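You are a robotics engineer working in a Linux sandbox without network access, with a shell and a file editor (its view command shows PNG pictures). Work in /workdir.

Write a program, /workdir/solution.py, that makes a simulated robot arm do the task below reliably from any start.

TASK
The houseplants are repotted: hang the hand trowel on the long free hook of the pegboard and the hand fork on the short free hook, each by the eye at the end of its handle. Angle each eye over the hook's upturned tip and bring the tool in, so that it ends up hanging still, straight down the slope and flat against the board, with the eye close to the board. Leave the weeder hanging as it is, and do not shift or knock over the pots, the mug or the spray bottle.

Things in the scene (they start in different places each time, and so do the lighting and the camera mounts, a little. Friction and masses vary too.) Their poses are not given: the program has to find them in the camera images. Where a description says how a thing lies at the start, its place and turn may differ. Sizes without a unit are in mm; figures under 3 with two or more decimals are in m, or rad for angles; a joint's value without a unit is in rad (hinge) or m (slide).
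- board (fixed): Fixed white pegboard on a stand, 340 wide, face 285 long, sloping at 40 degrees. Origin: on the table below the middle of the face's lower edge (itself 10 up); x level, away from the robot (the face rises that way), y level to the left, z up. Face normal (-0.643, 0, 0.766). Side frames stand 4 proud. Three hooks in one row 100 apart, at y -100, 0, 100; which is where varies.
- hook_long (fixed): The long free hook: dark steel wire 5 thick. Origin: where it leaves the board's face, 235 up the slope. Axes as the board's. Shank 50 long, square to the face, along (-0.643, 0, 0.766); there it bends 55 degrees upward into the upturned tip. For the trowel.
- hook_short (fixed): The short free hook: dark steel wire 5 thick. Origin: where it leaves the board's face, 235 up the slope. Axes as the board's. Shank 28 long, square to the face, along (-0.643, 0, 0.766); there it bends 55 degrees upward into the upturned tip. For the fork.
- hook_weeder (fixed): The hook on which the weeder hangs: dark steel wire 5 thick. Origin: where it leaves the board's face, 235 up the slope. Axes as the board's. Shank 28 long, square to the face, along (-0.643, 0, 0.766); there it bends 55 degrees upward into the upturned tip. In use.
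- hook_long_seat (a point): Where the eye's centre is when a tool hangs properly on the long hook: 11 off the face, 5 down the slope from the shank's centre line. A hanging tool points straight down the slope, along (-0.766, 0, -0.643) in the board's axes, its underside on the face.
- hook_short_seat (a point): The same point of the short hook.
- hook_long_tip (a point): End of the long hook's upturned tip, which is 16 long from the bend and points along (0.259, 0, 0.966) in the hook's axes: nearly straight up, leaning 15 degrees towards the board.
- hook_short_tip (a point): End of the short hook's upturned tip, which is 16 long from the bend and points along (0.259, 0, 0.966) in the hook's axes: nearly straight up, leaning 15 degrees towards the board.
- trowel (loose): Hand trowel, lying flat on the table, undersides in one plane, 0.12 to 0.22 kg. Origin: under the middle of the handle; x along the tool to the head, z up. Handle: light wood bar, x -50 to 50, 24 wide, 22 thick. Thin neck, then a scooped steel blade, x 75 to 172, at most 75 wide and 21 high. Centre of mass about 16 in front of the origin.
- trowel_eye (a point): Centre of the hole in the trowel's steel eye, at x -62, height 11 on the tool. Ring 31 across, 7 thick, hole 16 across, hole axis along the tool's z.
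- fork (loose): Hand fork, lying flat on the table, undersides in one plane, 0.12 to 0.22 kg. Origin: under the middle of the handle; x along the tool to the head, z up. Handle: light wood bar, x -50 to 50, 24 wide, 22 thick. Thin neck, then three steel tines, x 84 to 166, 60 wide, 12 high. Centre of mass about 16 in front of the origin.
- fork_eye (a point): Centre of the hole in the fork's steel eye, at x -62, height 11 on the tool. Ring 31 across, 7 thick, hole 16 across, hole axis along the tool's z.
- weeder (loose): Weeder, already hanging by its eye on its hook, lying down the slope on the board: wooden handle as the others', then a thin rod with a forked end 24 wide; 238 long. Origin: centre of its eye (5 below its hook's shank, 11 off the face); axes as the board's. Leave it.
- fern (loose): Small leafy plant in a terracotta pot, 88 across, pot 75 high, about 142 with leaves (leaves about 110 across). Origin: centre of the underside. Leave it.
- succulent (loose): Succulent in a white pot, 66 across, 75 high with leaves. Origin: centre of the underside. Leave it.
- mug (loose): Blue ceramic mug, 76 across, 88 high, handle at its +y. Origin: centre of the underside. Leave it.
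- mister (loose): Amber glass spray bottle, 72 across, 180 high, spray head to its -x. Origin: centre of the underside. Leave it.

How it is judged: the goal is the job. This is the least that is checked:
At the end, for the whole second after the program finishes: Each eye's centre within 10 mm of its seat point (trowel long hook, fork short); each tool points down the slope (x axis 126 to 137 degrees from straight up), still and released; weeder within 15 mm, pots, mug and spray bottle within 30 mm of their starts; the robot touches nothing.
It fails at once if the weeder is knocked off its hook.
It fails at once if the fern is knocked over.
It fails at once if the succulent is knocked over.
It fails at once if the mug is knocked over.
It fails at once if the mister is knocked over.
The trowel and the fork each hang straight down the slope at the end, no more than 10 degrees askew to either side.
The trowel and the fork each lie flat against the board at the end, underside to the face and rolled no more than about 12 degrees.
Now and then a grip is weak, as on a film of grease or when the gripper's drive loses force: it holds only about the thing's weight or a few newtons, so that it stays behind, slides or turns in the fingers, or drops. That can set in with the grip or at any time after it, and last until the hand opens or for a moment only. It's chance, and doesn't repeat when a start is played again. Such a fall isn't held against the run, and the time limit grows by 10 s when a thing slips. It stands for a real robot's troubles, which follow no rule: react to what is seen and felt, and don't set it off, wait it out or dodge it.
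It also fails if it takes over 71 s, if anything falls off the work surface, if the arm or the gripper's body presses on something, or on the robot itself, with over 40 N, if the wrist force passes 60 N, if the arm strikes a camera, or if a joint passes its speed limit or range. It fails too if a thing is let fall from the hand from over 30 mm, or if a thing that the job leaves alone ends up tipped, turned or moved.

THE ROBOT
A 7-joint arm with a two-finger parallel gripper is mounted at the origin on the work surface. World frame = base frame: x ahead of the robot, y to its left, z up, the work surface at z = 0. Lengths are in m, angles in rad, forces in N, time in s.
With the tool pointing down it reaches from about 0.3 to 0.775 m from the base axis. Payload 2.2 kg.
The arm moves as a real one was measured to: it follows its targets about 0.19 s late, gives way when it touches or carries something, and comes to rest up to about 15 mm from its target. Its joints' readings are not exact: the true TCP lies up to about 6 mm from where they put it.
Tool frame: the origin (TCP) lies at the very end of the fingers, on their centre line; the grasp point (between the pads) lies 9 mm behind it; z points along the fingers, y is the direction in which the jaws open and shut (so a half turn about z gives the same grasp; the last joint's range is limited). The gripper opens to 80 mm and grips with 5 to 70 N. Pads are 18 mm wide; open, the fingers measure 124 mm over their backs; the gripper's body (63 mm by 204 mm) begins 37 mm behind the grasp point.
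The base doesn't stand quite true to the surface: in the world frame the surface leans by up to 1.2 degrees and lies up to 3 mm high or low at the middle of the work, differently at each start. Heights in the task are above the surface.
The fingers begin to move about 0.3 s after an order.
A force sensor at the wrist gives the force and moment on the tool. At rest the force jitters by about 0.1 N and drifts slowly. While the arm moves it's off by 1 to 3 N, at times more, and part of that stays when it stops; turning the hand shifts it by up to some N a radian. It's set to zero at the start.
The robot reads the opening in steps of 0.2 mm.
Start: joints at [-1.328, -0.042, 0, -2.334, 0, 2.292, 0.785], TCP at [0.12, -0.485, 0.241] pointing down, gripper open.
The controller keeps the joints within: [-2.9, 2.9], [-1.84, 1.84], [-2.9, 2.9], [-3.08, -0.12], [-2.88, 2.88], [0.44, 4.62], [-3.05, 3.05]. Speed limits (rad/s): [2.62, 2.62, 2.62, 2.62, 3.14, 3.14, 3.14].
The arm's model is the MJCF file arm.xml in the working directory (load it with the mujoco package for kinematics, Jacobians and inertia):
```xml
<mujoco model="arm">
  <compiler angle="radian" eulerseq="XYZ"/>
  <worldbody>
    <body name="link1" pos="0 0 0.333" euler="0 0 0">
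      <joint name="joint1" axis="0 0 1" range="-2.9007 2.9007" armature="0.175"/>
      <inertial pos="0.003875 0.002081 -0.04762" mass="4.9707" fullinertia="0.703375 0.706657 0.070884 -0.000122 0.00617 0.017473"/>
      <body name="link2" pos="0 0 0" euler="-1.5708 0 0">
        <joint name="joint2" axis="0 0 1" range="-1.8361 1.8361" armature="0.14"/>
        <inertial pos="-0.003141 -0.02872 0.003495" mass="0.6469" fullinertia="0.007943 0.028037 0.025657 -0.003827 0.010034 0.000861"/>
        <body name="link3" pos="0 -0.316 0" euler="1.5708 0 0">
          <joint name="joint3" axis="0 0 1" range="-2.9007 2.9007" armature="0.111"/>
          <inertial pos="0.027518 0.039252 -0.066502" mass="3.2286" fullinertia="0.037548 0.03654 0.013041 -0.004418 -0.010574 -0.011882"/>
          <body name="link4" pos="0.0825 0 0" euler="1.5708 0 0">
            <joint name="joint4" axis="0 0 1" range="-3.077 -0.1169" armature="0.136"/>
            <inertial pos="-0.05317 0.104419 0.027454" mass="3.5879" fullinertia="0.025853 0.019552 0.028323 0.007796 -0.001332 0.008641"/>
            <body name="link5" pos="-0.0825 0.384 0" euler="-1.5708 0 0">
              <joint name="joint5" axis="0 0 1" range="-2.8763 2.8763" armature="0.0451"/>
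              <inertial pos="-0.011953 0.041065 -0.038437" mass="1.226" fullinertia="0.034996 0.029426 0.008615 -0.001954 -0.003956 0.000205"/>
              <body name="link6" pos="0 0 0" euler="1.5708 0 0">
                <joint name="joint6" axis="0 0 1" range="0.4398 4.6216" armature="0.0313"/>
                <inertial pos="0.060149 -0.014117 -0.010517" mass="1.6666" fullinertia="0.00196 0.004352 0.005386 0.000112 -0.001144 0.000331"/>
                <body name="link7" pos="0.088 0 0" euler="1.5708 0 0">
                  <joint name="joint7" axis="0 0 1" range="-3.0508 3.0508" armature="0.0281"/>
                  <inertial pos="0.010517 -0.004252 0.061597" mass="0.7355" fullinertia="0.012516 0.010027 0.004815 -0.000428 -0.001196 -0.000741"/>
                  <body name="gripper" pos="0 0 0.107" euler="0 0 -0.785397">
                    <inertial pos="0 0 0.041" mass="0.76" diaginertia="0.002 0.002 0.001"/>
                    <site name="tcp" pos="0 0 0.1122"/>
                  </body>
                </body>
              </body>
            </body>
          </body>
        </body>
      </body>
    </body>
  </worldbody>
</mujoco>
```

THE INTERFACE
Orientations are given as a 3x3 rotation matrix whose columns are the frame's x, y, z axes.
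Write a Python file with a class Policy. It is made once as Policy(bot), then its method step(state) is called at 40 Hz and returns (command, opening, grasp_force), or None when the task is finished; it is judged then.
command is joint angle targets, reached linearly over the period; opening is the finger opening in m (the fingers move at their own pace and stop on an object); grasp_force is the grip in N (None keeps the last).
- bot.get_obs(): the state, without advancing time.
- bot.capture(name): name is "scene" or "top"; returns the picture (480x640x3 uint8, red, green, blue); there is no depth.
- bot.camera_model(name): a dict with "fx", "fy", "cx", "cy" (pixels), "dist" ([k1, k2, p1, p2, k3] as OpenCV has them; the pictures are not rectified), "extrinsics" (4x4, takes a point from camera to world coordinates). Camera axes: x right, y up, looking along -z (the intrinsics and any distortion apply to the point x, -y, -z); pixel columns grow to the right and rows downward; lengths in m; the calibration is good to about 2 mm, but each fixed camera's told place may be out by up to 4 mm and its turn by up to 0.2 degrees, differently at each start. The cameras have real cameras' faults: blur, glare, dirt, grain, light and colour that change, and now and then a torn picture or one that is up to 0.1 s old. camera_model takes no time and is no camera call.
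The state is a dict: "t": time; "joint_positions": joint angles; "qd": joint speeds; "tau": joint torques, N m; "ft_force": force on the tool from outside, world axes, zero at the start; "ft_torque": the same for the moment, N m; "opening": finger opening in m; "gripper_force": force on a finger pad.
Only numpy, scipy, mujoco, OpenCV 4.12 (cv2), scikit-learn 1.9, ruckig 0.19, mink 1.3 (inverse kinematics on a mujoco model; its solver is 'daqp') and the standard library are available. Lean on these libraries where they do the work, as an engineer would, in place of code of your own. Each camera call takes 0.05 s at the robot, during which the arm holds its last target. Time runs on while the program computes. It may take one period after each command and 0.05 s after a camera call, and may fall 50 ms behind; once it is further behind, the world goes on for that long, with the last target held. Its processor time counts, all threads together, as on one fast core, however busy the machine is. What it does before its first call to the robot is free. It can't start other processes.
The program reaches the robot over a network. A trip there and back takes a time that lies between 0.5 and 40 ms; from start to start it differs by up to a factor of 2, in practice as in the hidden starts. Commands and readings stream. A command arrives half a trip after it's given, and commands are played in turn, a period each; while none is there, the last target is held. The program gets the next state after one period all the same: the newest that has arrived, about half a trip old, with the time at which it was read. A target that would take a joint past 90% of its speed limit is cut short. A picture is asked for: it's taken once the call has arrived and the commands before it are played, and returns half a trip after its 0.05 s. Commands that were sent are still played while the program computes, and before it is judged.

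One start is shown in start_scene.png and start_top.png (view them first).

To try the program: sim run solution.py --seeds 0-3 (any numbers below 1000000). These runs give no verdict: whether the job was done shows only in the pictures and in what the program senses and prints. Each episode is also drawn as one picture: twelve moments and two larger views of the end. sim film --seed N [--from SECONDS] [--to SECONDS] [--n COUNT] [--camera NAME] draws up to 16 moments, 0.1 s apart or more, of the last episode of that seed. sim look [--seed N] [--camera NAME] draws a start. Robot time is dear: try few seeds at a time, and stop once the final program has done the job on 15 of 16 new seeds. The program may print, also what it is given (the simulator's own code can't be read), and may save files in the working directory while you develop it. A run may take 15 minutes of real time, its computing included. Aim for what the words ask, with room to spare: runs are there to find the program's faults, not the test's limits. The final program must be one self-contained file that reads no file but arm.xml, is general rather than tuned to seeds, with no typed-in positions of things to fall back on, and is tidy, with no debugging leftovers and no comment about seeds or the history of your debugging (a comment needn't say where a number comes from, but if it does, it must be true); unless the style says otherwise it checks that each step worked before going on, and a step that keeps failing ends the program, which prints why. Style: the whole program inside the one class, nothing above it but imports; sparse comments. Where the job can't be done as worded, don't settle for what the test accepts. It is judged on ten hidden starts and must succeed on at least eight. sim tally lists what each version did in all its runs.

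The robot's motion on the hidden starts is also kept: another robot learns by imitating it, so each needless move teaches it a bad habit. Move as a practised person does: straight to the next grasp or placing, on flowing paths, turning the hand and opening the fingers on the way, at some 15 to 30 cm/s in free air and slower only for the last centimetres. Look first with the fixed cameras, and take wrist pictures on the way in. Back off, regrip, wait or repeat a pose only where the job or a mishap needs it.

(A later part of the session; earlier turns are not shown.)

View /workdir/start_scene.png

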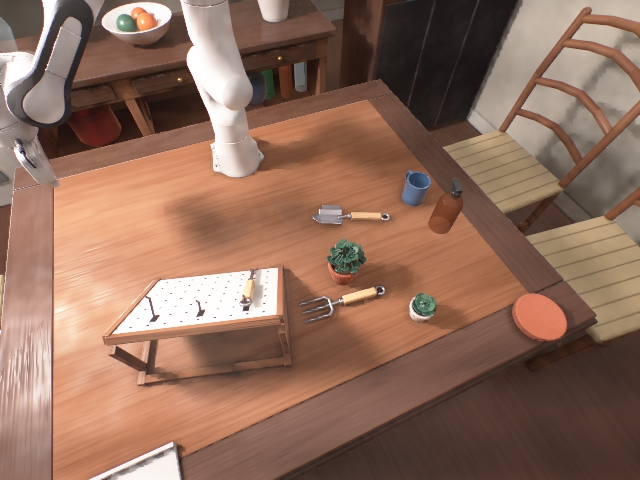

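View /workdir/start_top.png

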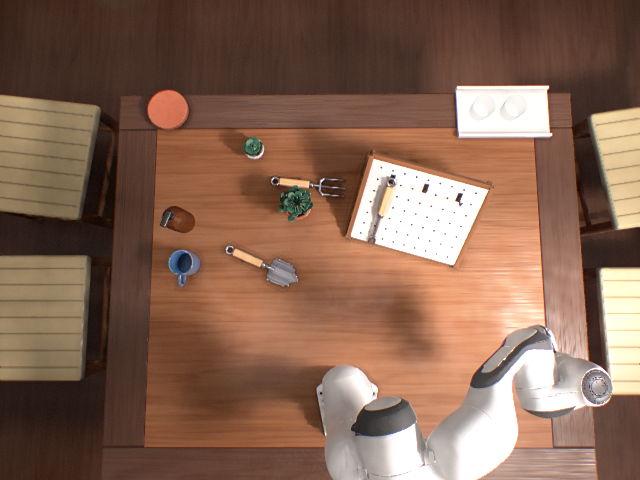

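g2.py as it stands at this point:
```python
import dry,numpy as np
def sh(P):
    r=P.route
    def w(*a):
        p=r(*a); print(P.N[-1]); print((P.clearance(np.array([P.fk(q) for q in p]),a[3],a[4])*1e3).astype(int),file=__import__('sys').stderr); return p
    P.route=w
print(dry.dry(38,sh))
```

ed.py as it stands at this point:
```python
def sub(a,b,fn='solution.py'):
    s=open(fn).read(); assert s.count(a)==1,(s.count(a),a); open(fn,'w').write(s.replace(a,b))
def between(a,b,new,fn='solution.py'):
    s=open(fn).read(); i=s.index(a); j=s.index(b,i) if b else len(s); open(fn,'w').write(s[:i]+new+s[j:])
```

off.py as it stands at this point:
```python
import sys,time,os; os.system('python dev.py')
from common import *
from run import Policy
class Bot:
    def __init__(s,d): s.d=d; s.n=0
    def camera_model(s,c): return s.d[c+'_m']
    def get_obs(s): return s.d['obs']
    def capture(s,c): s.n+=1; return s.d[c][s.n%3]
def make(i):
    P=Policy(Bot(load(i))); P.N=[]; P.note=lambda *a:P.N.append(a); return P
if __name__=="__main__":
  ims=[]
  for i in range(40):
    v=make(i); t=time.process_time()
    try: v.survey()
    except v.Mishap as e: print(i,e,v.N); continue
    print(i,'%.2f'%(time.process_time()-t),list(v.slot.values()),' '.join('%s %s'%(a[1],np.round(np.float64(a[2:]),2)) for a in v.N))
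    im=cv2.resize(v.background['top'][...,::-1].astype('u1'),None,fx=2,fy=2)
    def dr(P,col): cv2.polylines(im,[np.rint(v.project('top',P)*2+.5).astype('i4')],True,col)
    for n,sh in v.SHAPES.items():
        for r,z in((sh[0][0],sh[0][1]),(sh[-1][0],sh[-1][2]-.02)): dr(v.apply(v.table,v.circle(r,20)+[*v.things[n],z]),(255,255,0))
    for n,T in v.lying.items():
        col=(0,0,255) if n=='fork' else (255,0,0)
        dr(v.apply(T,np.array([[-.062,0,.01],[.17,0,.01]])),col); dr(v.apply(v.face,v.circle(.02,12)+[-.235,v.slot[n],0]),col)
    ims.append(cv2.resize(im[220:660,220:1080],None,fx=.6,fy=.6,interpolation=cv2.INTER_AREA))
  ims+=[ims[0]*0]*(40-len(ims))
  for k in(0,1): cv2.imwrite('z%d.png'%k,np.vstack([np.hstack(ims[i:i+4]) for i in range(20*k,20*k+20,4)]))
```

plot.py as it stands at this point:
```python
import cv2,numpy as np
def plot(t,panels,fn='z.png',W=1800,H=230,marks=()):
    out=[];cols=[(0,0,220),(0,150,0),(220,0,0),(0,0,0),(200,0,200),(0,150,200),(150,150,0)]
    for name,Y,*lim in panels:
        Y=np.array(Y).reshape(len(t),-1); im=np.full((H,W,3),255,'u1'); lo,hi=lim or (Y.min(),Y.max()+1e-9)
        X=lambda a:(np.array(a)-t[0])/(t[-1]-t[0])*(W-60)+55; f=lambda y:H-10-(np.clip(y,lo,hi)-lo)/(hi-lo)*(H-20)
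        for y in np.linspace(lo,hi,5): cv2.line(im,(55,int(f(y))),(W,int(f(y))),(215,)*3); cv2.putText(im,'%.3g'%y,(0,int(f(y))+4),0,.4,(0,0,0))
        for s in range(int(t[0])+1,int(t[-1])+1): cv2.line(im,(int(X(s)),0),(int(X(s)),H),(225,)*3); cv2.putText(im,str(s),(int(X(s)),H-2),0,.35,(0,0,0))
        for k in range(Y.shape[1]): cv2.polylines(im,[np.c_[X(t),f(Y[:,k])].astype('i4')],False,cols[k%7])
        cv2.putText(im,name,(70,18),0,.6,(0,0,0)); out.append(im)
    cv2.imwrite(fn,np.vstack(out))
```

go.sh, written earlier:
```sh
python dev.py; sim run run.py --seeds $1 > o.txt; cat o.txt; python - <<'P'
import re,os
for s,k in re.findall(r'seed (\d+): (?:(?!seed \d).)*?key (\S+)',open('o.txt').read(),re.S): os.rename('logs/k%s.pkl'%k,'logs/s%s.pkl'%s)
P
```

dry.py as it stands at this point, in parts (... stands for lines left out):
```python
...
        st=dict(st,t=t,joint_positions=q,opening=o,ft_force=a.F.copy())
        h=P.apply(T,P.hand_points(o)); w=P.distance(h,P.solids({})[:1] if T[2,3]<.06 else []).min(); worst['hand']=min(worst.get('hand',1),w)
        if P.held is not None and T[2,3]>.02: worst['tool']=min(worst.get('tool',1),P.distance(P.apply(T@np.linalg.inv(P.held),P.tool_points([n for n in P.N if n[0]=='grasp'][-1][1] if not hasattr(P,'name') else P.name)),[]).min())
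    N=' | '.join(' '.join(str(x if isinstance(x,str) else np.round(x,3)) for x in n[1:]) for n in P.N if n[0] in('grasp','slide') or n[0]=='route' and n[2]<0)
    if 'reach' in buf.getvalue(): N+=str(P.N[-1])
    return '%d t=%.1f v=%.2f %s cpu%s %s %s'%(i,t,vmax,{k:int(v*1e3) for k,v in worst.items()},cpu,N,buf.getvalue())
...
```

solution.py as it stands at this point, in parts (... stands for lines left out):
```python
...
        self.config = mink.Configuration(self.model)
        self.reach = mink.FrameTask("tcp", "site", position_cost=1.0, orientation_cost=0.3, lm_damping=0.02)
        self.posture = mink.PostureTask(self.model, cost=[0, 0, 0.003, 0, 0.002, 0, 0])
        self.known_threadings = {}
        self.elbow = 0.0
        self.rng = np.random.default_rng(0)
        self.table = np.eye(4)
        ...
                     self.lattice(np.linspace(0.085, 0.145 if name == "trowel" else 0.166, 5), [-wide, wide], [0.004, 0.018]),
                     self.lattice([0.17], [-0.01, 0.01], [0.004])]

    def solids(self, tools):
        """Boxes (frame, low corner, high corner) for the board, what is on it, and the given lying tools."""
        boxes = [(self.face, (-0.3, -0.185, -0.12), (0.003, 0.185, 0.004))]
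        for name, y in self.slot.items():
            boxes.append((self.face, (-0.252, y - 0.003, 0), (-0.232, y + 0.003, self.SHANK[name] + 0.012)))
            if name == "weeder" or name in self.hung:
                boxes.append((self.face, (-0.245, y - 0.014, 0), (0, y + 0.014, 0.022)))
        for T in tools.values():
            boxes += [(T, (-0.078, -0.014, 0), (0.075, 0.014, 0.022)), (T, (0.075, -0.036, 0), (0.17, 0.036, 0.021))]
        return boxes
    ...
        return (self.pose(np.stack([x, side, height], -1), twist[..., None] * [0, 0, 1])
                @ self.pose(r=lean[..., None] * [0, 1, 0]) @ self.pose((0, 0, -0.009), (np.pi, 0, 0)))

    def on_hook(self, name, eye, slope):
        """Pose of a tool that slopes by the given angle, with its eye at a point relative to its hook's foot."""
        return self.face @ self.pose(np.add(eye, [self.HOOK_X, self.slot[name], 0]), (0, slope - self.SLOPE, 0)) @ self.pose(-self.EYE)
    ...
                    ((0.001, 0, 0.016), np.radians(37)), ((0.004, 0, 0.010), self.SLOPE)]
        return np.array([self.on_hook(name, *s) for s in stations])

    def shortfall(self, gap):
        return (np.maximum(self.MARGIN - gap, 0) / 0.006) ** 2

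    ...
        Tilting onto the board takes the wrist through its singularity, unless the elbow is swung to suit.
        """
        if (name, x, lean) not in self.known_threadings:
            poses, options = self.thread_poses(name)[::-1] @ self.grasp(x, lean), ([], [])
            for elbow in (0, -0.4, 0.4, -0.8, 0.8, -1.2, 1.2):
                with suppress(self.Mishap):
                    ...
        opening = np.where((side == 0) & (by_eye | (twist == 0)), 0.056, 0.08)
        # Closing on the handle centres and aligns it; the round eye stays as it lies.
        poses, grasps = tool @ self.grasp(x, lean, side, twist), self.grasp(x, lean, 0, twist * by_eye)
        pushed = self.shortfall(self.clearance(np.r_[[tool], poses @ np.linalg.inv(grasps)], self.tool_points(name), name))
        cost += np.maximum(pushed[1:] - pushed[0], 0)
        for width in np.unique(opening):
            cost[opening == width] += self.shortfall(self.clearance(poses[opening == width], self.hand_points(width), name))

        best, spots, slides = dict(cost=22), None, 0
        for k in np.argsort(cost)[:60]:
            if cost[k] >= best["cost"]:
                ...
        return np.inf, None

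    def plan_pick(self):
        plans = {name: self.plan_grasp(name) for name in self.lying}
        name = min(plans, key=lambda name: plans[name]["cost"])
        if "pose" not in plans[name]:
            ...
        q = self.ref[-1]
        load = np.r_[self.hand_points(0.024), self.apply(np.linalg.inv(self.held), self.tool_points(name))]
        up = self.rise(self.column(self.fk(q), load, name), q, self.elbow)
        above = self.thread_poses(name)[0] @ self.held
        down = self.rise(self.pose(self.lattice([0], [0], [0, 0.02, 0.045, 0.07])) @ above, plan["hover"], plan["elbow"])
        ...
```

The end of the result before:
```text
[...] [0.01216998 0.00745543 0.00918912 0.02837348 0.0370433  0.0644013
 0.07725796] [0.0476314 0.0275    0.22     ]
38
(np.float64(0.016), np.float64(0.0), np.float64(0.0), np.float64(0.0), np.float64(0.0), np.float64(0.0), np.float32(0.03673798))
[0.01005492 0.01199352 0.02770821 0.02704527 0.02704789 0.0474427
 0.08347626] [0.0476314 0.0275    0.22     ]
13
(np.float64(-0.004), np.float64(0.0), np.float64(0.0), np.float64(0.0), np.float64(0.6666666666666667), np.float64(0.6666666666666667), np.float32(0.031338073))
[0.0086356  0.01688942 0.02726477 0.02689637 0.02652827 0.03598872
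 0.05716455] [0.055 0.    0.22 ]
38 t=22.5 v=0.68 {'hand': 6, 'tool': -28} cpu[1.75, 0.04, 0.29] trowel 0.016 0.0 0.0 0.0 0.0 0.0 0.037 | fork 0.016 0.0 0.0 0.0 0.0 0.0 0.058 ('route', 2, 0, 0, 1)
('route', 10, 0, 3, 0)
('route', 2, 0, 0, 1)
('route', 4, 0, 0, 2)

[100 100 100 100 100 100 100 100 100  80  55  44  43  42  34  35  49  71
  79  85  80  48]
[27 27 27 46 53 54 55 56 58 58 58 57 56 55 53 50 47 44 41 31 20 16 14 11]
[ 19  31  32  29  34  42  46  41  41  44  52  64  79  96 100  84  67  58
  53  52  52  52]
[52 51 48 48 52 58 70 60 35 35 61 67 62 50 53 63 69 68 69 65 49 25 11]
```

```bash
cd /workdir; cat > g2.py <<'E'
import dry,numpy as np,sys
def sh(P):
    r=P.command
    def w(q,*a,**k):
        if P.held is not None and 4<P.state['t']<8:
            T=P.fk(q)@np.linalg.inv(P.held); print('%.2f'%P.state['t'],T[:3,3].round(3),(P.tcp()-P.fk(P.ref[0]))[:3,3].round(3),int(1e3*P.distance(P.apply(T,P.tool_points('trowel')),[]).min()),file=sys.stderr)
        return r(q,*a,**k)
    P.command=w
print(dry.dry(38,sh))
E
python g2.py 2>&1 | awk 'NR%4==1'
```

```text
5.05 [ 0.48   0.183 -0.004] [-0. -0. -0.] -3
5.15 [ 0.481  0.183 -0.003] [-0. -0. -0.] -3
5.25 [ 0.483  0.184 -0.001] [0.001 0.    0.   ] -4
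5.35 [0.489 0.188 0.005] [0.001 0.    0.001] 1
5.45 [0.497 0.193 0.014] [-0.    -0.     0.002] 11
5.55 [0.507 0.198 0.024] [-0.001  0.     0.003] 16
5.65 [0.517 0.204 0.039] [-0.    -0.     0.003] 24
5.75 [0.524 0.208 0.06 ] [-0.    -0.001  0.003] 23
5.85 [0.528 0.211 0.087] [ 0.    -0.002  0.002] 27
5.95 [0.529 0.211 0.117] [-0.    -0.002  0.002] 28
6.05 [0.529 0.21  0.147] [-0.    -0.001  0.001] 28
6.15 [0.532 0.203 0.172] [-0.    -0.     0.002] 39
6.25 [0.539 0.186 0.19 ] [-0.     0.     0.002] 51
6.35 [0.549 0.159 0.199] [-0.    -0.     0.002] 57
6.45 [0.559 0.129 0.204] [ 0.001 -0.     0.002] 57
6.55 [0.567 0.097 0.209] [ 0.002 -0.001  0.002] 56
6.65 [0.572 0.065 0.213] [ 0.001 -0.     0.001] 54
6.75 [0.576 0.033 0.216] [ 0.001 -0.     0.001] 50
6.85 [0.577 0.    0.219] [ 0.001 -0.     0.001] 45
6.95 [ 0.575 -0.032  0.22 ] [ 0.001 -0.     0.002] 39
7.05 [ 0.573 -0.057  0.217] [ 0.002 -0.     0.002] 32
7.15 [ 0.571 -0.071  0.213] [ 0.002 -0.     0.002] 26
7.25 [ 0.57  -0.075  0.21 ] [ 0.002 -0.001  0.002] 22
7.35 [ 0.57  -0.075  0.21 ] [ 0.001 -0.001  0.002] 22
7.45 [ 0.57  -0.075  0.21 ] [ 0.001 -0.     0.002] 22
7.55 [ 0.57  -0.075  0.21 ] [ 0.001 -0.     0.002] 22
7.65 [ 0.57  -0.075  0.21 ] [ 0.001 -0.     0.002] 22
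7.75 [ 0.57  -0.075  0.21 ] [ 0.001 -0.     0.002] 22
7.85 [ 0.57  -0.075  0.208] [ 0.001 -0.     0.002] 21
7.95 [ 0.569 -0.074  0.204] [ 0.001 -0.001  0.001] 16
```

```bash
cd /workdir; python - <<'E'
from ed import *
between('    def on_hook','    def shortfall','''    def on_hook(self, name, eye, slope, swing=0.0):
        """Pose of a tool that slopes and swings aside by the given angles, its eye at a point relative to its hook's foot."""
        return (self.face @ self.pose(np.add(eye, [self.HOOK_X, self.slot[name], 0]), (0, slope - self.SLOPE, 0))
                @ self.pose(r=(0, 0, swing)) @ self.pose(-self.EYE))

    def plan_threading(self, name):
        """Tool poses from above the tip, along the wire, to the seat; swung aside if a plant stands in the head's way."""
        bend, rad = np.array([0, 0, self.SHANK[name]]), np.radians
        load = np.r_[self.tool_points(name), self.apply(self.grasp(self.BALANCE), self.hand_points(0.024))]
        neighbours = [box for other in self.slot if other != name for box in self.hook_boxes(other)]
        options = []
        for slope, swing in rad(self.lattice([15, 23], [0, -12, 12, -24, 24, -36, 36])):
            stations = [(bend + self.TIP * (self.TIP_LENGTH + 0.02), slope, swing),
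                        (bend + self.TIP * (self.TIP_LENGTH + 0.006), slope, swing),
                        (bend + self.TIP * 0.002, slope, swing),
                        (bend - [0, 0, 0.006], slope + rad(7), swing),
                        ((0.001, 0, 0.017), rad(37), swing),
                        ((0.001, 0, 0.017), rad(37), 0),
                        ((0.004, 0, 0.010), self.SLOPE, 0)]
            poses = np.array([self.on_hook(name, *station) for station in stations])
            between = np.concatenate([poses[:-1] + share * np.diff(poses, axis=0) for share in (0, 0.25, 0.5, 0.75)])
            gap = self.distance(self.apply(between, load), neighbours).min()
            options.append((self.shortfall(gap + 0.01) + 4 * abs(swing) + 8 * slope, len(options), poses))
        self.note("thread", name, *min(options)[:2])
        return min(options)[2]

''')
between('        boxes = [(self.face, (-0.3','        for T in tools.values()','''        boxes = [(self.face, (-0.3, -0.185, -0.12), (0.003, 0.185, 0.004))]
        boxes += [box for name in self.slot for box in self.hook_boxes(name)]
''')
sub('''    def solids(self''','''    def hook_boxes(self, name):
        y = self.slot[name]
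        boxes = [(self.face, (-0.252, y - 0.003, 0), (-0.232, y + 0.003, self.SHANK[name] + 0.012))]
        if name == "weeder" or name in self.hung:
            boxes.append((self.face, (-0.245, y - 0.014, 0), (0, y + 0.014, 0.022)))
        if name in self.hung:
            boxes.append((self.face, (-0.095, y - 0.037, 0), (0, y + 0.037, 0.021)))
        return boxes

    def solids(self''')
sub('''        plans = {name: self.plan_grasp''','''        self.thread = {name: self.plan_threading(name) for name in self.lying}
        self.known_threadings = {}
        plans = {name: self.plan_grasp''')
sub('self.known_threadings = {}\n        self.elbow = 0.0','self.elbow = 0.0')
for f in('solution.py','tail.txt'):
    s=open(f).read().replace('self.thread_poses(name)','self.thread[name]');open(f,'w').write(s)
between('        pushed = self.shortfall(self.clearance(np.r_','        best, spots','''        body = self.tool_points(name)
        crowded = self.shortfall(self.clearance(tool, body, name))
        judged = np.zeros(len(cost), bool)
        for limit in (2, 5, np.inf):
            for width in (0.056, 0.08):
                if (k := ~judged & (opening == width) & (cost < limit)).any():
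                    pushed = self.shortfall(self.clearance(poses[k] @ np.linalg.inv(grasps[k]), body, name))
                    cost[k] += self.shortfall(self.clearance(poses[k], self.hand_points(width), name)) + np.maximum(pushed - crowded, 0)
                    judged |= k
            if np.sum(cost < limit) >= 5:
                break
        cost[~judged] = np.inf

''')
sub("n[0] in('grasp','slide')","n[0] in('grasp','slide') or n[0]=='thread' and n[3]",'dry.py')
E
export OMP_NUM_THREADS=1; python dry.py | grep . | cut -c1-250; bash go.sh 21-22
```

```text
0 t=23.9 v=0.67 {'hand': 34, 'tool': 27} cpu[0.79, 0.09] trowel 0.016 0.0 0.0 0.0 0.0 0.0 0.041 | fork 0.016 0.0 0.0 0.0 0.0 0.0 0.047 
1 t=32.9 v=0.94 {'hand': 12, 'tool': 53} cpu[1.17, 0.05, 0.27, 0.05] fork -0.04 0.0 0.008 -10.0 6.027 6.427 0.024 | trowel -0.04 0.0 0.0 20.0 6.913 7.465 0.019 
2 t=23.2 v=0.73 {'hand': 13, 'tool': 23} cpu[0.87, 0.14, 0.04] trowel -0.012 0.0 0.0 0.0 0.933 0.933 0.028 | fork 0.044 0.0 -0.016 0.0 4.393 4.393 0.016 
3 t=26.9 v=0.83 {'hand': 22, 'tool': 37} cpu[1.04, 0.28] trowel 0.006 0.0 0.0 0.0 0.409 0.409 0.023 | fork 0.056 12.0 0.0 -20.0 6.122 6.741 0.028 
4 t=23.7 v=0.61 {'hand': 17, 'tool': 27} cpu[0.85, 0.15] fork 0.016 0.0 0.0 0.0 0.0 0.0 0.037 | trowel 0.026 12.0 0.016 20.0 6.812 6.812 0.019 
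5 t=32.4 v=0.87 {'hand': 20, 'tool': 25} cpu[1.12, 0.26, 0.04] trowel -0.062 -15.0 0.0 -15.0 6.304 7.304 0.028 | fork -0.062 -15.0 0.0 0.0 6.042 7.177 0.031 
6 t=23.8 v=0.67 {'hand': 23, 'tool': 20} cpu[0.88, 0.03, 0.11] fork 0.036 0.0 0.0 0.0 0.721 0.721 0.024 | trowel -0.012 0.0 -0.008 0.0 1.6 1.6 0.025 
7 t=23.7 v=0.90 {'hand': 16, 'tool': 44} cpu[1.03, 0.24, 0.03] fork 0.016 0.0 -0.016 0.0 1.333 1.333 0.028 | trowel 0.036 0.0 0.016 0.0 2.794 2.926 0.02 
8 t=27.7 v=0.81 {'hand': 23, 'tool': 25} cpu[1.04, 0.04, 0.23] fork 0.016 0.0 0.0 0.0 0.0 0.0 0.027 | trowel -0.062 0.0 0.0 30.0 6.304 7.749 0.028 
9 t=25.4 v=0.86 {'hand': 17, 'tool': 22} cpu[1.05, 0.29, 0.03] trowel 0.044 0.0 0.0 0.0 1.4 1.4 0.021 | fork -0.012 0.0 0.0 20.0 5.299 5.299 0.019 
10 t=28.0 v=0.71 {'hand': 18, 'tool': 20} cpu[1.0, 0.23, 0.03] fork 0.016 0.0 0.0 0.0 0.0 0.0 0.07 | trowel -0.062 0.0 0.0 -15.0 6.042 6.738 0.034 
11 t=15.1 v=0.60 {'hand': 20, 'tool': 100} cpu[1.04, 0.18] trowel -0.062 -15.0 0.0 -15.0 6.341 7.21 0.024 | fork 0.056 36.0 0.008 20.0 11.454 12.854 0.013 Stopped at 15.1 s: no clear way was found
12 t=31.2 v=0.85 {'hand': 23, 'tool': 23} cpu[0.98, 0.04, 0.25] fork -0.004 0.0 0.0 20.0 4.321 4.321 0.023 | trowel -0.04 -45.0 0.0 0.0 5.345 6.985 0.027 
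13 t=23.0 v=0.69 {'hand': 18, 'tool': 3} cpu[0.95, 0.04, 0.12, 0.03] fork 0.016 0.0 0.0 0.0 0.0 0.0 0.066 | trowel -0.004 0.0 0.0 0.0 0.667 0.667 0.031 
14 t=26.7 v=0.82 {'hand': 18, 'tool': 8} cpu[1.03, 0.05, 0.12, 0.04] fork 0.044 0.0 0.0 0.0 0.933 0.933 0.026 | trowel -0.012 0.0 0.0 0.0 0.933 0.933 0.027 
15 t=22.7 v=0.65 {'hand': 21, 'tool': 22} cpu[0.88, 0.11] fork 0.016 0.0 0.0 0.0 0.0 0.0 0.05 | trowel -0.012 0.0 0.016 0.0 2.616 2.616 0.021 
16 t=26.4 v=0.96 {'hand': 19, 'tool': 23} cpu[0.76, 0.13] fork 0.016 0.0 0.0 0.0 0.0 0.0 0.04 | trowel 0.044 12.0 0.0 0.0 2.051 2.051 0.021 
17 t=28.6 v=0.98 {'hand': 5, 'tool': 16} cpu[0.99, 0.17] fork 0.006 0.0 0.0 10.0 4.776 4.776 0.015 | trowel 0.056 36.0 0.016 20.0 15.855 17.055 0.009 
18 t=25.1 v=0.81 {'hand': 18, 'tool': 34} cpu[0.76, 0.12, 0.05] fork -0.012 0.0 0.0 0.0 0.933 0.933 0.027 | trowel 0.044 24.0 0.0 0.0 2.814 2.814 0.021 
19 t=29.6 v=0.60 {'hand': 23, 'tool': 45} cpu[1.26, 0.27, 0.03] trowel -0.04 -30.0 0.0 0.0 5.084 6.084 0.026 | fork -0.062 0.0 0.0 15.0 6.042 6.866 0.042 
20 t=27.8 v=1.10 {'hand': 19, 'tool': 20} cpu[1.15, 0.07, 0.27] fork 0.044 24.0 -0.016 0.0 3.824 3.824 0.023 | trowel -0.062 -15.0 0.0 30.0 6.725 7.75 0.023 
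21 t=23.7 v=0.74 {'hand': 26, 'tool': 20} cpu[0.88, 0.03, 0.08, 0.03] trowel 0.016 0.0 0.0 0.0 0.0 0.0 0.027 | fork 0.016 0.0 0.0 0.0 0.0 0.0 0.046 
22 t=24.4 v=0.94 {'hand': 22, 'tool': 26} cpu[0.85, 0.03, 0.09, 0.03] trowel 0.016 0.0 0.0 0.0 0.0 0.0 0.035 | fork 0.016 0.0 0.0 0.0 0.053 0.053 0.024 
23 t=25.1 v=0.85 {'hand': 5, 'tool': 8} cpu[0.88, 0.23, 0.03] fork 0.016 0.0 0.0 0.0 0.0 0.0 0.028 | trowel 0.044 24.0 0.016 20.0 14.488 14.488 0.01 
24 t=25.0 v=0.88 {'hand': 47, 'tool': 25} cpu[0.87, 0.1] trowel 0.016 0.0 0.0 0.0 0.0 0.0 0.049 | fork 0.016 0.0 0.0 0.0 0.0 0.0 0.1 
25 t=25.1 v=0.70 {'hand': 20, 'tool': 9} cpu[0.87, 0.03, 0.09, 0.04] fork 0.016 0.0 0.0 0.0 0.192 0.192 0.022 | trowel 0.016 0.0 0.0 0.0 0.331 0.331 0.022 
26 t=25.5 v=1.17 {'hand': 22, 'tool': 31} cpu[1.03, 0.22] fork -0.012 0.0 0.0 0.0 0.933 0.933 0.027 | trowel 0.036 24.0 0.0 0.0 2.063 2.482 0.025 
27 t=27.5 v=0.91 {'hand': 15, 'tool': 21} cpu[1.11, 0.05, 0.16, 0.05] trowel 0.044 0.0 0.0 0.0 1.473 1.473 0.021 | fork 0.044 12.0 0.0 0.0 1.937 1.937 0.022 
28 t=24.0 v=0.67 {'hand': 22, 'tool': 22} cpu[0.9, 0.03, 0.13] trowel 0.016 0.0 0.0 0.0 0.0 0.0 0.064 | fork -0.012 0.0 -0.008 0.0 1.751 1.751 0.023 
29 t=28.6 v=0.63 {'hand': 25, 'tool': 33} cpu[1.0, 0.22] trowel 0.016 0.0 0.0 0.0 0.0 0.0 0.05 | fork -0.04 0.0 0.0 0.0 4.56 5.56 0.028 
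30 t=24.3 v=0.77 {'hand': 21, 'tool': 26} cpu[0.93, 0.03, 0.11, 0.04] trowel 0.044 12.0 0.0 0.0 1.632 1.749 0.025 | fork -0.012 0.0 -0.016 10.0 4.063 4.063 0.024 
31 t=24.0 v=0.58 {'hand': 21, 'tool': 17} cpu[0.82, 0.06] fork 0.026 0.0 0.0 0.0 0.333 0.333 0.027 | trowel 0.006 0.0 0.0 0.0 0.333 0.333 0.029 
32 t=23.4 v=0.62 {'hand': 33, 'tool': 12} cpu[0.95, 0.1, 0.03] trowel 0.016 0.0 0.0 0.0 0.0 0.0 0.039 | fork 0.016 0.0 0.0 0.0 0.0 0.0 0.1 
33 t=25.5 v=0.77 {'hand': 24, 'tool': 18} cpu[1.07, 0.03, 0.1, 0.04] fork 0.016 0.0 0.0 0.0 0.0 0.0 0.068 | trowel 0.026 0.0 0.0 0.0 0.333 0.333 0.026 
34 t=22.6 v=0.73 {'hand': 33, 'tool': 21} cpu[0.9, 0.04, 0.11, 0.03] trowel 0.016 0.0 0.0 0.0 0.0 0.0 0.055 | fork 0.016 0.0 0.0 0.0 0.0 0.0 0.045 
35 t=24.3 v=0.63 {'hand': 15, 'tool': 11} cpu[0.87, 0.03, 0.09] fork 0.016 0.0 0.0 0.0 0.0 0.0 0.025 | trowel 0.006 0.0 0.0 0.0 0.333 0.333 0.026 
36 t=23.7 v=0.74 {'hand': 17, 'tool': 22} cpu[0.67, 0.06] fork 0.016 0.0 0.0 0.0 0.0 0.0 0.1 | trowel -0.012 0.0 0.0 0.0 1.432 1.432 0.021 
37 t=22.9 v=0.85 {'hand': 38, 'tool': 21} cpu[0.74, 0.03, 0.1] trowel 0.016 0.0 0.0 0.0 0.0 0.0 0.056 | fork 0.016 0.0 0.0 0.0 0.0 0.0 0.074 
38 t=23.3 v=0.68 {'hand': 6, 'tool': 9} cpu[0.96, 0.04, 0.06] trowel 3.77 3 | trowel 0.016 0.0 0.0 0.0 0.0 0.0 0.037 | fork 0.016 0.0 0.0 0.0 0.0 0.0 0.058 
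39 t=24.3 v=0.81 {'hand': 27, 'tool': 18} cpu[0.96, 0.04, 0.13] trowel 0.016 0.0 0.0 0.0 0.0 0.0 0.052 | fork -0.012 0.0 0.0 0.0 0.933 0.933 0.028 
seed 21: ran (26.62 s, 0.28 s of it while the program computed)
  peaks (forces smoothed over 0.04 s; joint_speed as a share of its limit): {'wrist_N': 11.06, 'joint_speed': 0.32}
  printed:
    0.00 tool trowel 1.334
    0.00 tool fork 0.986
    0.00 thread trowel 2.094 0.0
    0.00 thread fork 2.094 0.0
    0.00 ik [-1.548  1.763  1.798 -1.907  1.136  4.787 -4.555] 0.0
    0.00 ik [-1.29   1.438  1.577 -1.689  1.472  4.598 -4.404] 0.0
    0.00 ik [-1.408  1.662  1.576 -1.996  0.875  4.58  -4.206] 0.0
    0.00 grasp trowel 0.016 0.0 0.0 0.0 0.0 0.0 0.027
    0.00 route 2.0 0.0 0.0 1.0
    4.81 touch [-0.139  0.812 -1.315]
    5.58 closed 0.024 59.902
    5.58 route 10.0 0.0 3.0 0.0
    12.40 thread fork 2.094 0.0
    12.40 ik [-1.29   1.438  1.577 -1.689  1.472  4.598 -4.404] 0.0
    12.40 ik [-1.408  1.662  1.576 -1.996  0.875  4.58  -4.206] 0.0
    12.40 grasp fork 0.016 0.0 0.0 0.0 0.0 0.0 0.046
    12.40 route 4.0 0.0 0.0 2.0
    16.43 touch [-0.458 -0.063 -2.873]
    17.20 closed 0.024 59.969
    17.20 route 10.0 0.0 3.0 0.0
    key 0.382725
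seed 22: ran (27.18 s, 0.25 s of it while the program computed)
  peaks (forces smoothed over 0.04 s; joint_speed as a share of its limit): {'wrist_N': 9.94, 'joint_speed': 0.58}
  printed:
    0.00 tool trowel 1.342
    0.00 tool fork 1.425
    0.00 thread trowel 2.094 0.0
    0.00 thread fork 2.094 0.0
    0.00 ik [ 0.476  1.73  -1.581 -2.166 -0.827  4.643 -0.538] 0.0
    0.00 grasp trowel 0.016 0.0 0.0 0.0 0.0 0.0 0.035
    0.00 route 1.0 0.0 0.0 0.0
    5.94 touch [-0.534  0.279 -1.102]
    6.72 closed 0.024 59.93
    6.72 route 10.0 0.0 3.0 0.0
    14.66 thread fork 2.094 0.0
    14.66 grasp fork 0.016 0.0 0.0 0.0 0.053 0.053 0.024
    14.66 route 6.0 0.0 2.0 0.0
    18.01 touch [-0.119  0.085 -1.936]
    18.78 closed 0.024 59.888
    18.78 route 10.0 0.0 3.0 0.0
    key 0.341373
seed 21 drawn, picture: /workdir/pics/film_43_21.png
seed 22 drawn, picture: /workdir/pics/film_43_22.png
2 run
```

View /workdir/pics/film_43_21.png

```bash
cd /workdir; cat > show.py <<'E'
import sys
from off import *
from plot import plot
def restore(s):
    L=pickle.load(open('logs/s%s.pkl'%s,'rb')); v=make(0); v.__dict__.update(L['attrs']); v.background={c:p.astype('f4') for c,p in v.background.items()}; return v,L
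def crop(v,c,im,T,draw=(),r=30,k=7):
    u=np.rint(v.project(c,v.apply(T,np.array([[-.04,0,.011]])))[0]).astype(int); o=cv2.resize(np.pad(im,((r,r),(r,r),(0,0)))[u[1]:u[1]+2*r,u[0]:u[0]+2*r,::-1].astype('u1'),None,fx=k,fy=k,interpolation=cv2.INTER_CUBIC)
    for D,col in draw:
        for P in(v.circle(.0118,24)+v.EYE,np.array([[-.05,-.012,.011],[0,-.012,.011],[0,.012,.011],[-.05,.012,.011]])):
            cv2.polylines(o,[np.rint((v.project(c,v.apply(D,P))-u+r+.5)*k-.5).astype('i4')],True,col)
    return o
def traces(s):
    v,L=restore(s); S=L['steps']; t=np.array([x[0]['t'] for x in S]); p=np.array([v.fk(x[0]['joint_positions'])[:3,3] for x in S]); r=np.array([v.fk(x[1])[:3,3] for x in S])
    g=lambda k:[x[0][k] for x in S]
    plot(t,[('p',p),('speed',np.linalg.norm(np.gradient(p,t,axis=0),axis=1)),('err mm',(p-r)*1e3,-8,8),('qd',g('qd')),('F',g('ft_force'),-12,12),('M',g('ft_torque')),('open,grip',np.c_[np.array(g('opening'))*1e3,g('gripper_force')])],'tr.png',H=190)
if __name__=="__main__":
    rows=[]
    for s in sys.argv[1:]:
        v,L=restore(s)
        for n in('trowel','fork'):
            K=[k for k in L['keep'] if k['name']==n][:2]
            if len(K)==2: rows.append(np.hstack([crop(v,c,k['pics'][c],k['T'],[(k['T'],(0,0,255))]) for k in K for c in v.CAMS]))
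    cv2.imwrite('z.png',np.vstack(rows)); traces(sys.argv[1])
E
python show.py 21 22
```

View /workdir/z.png

View /workdir/tr.png

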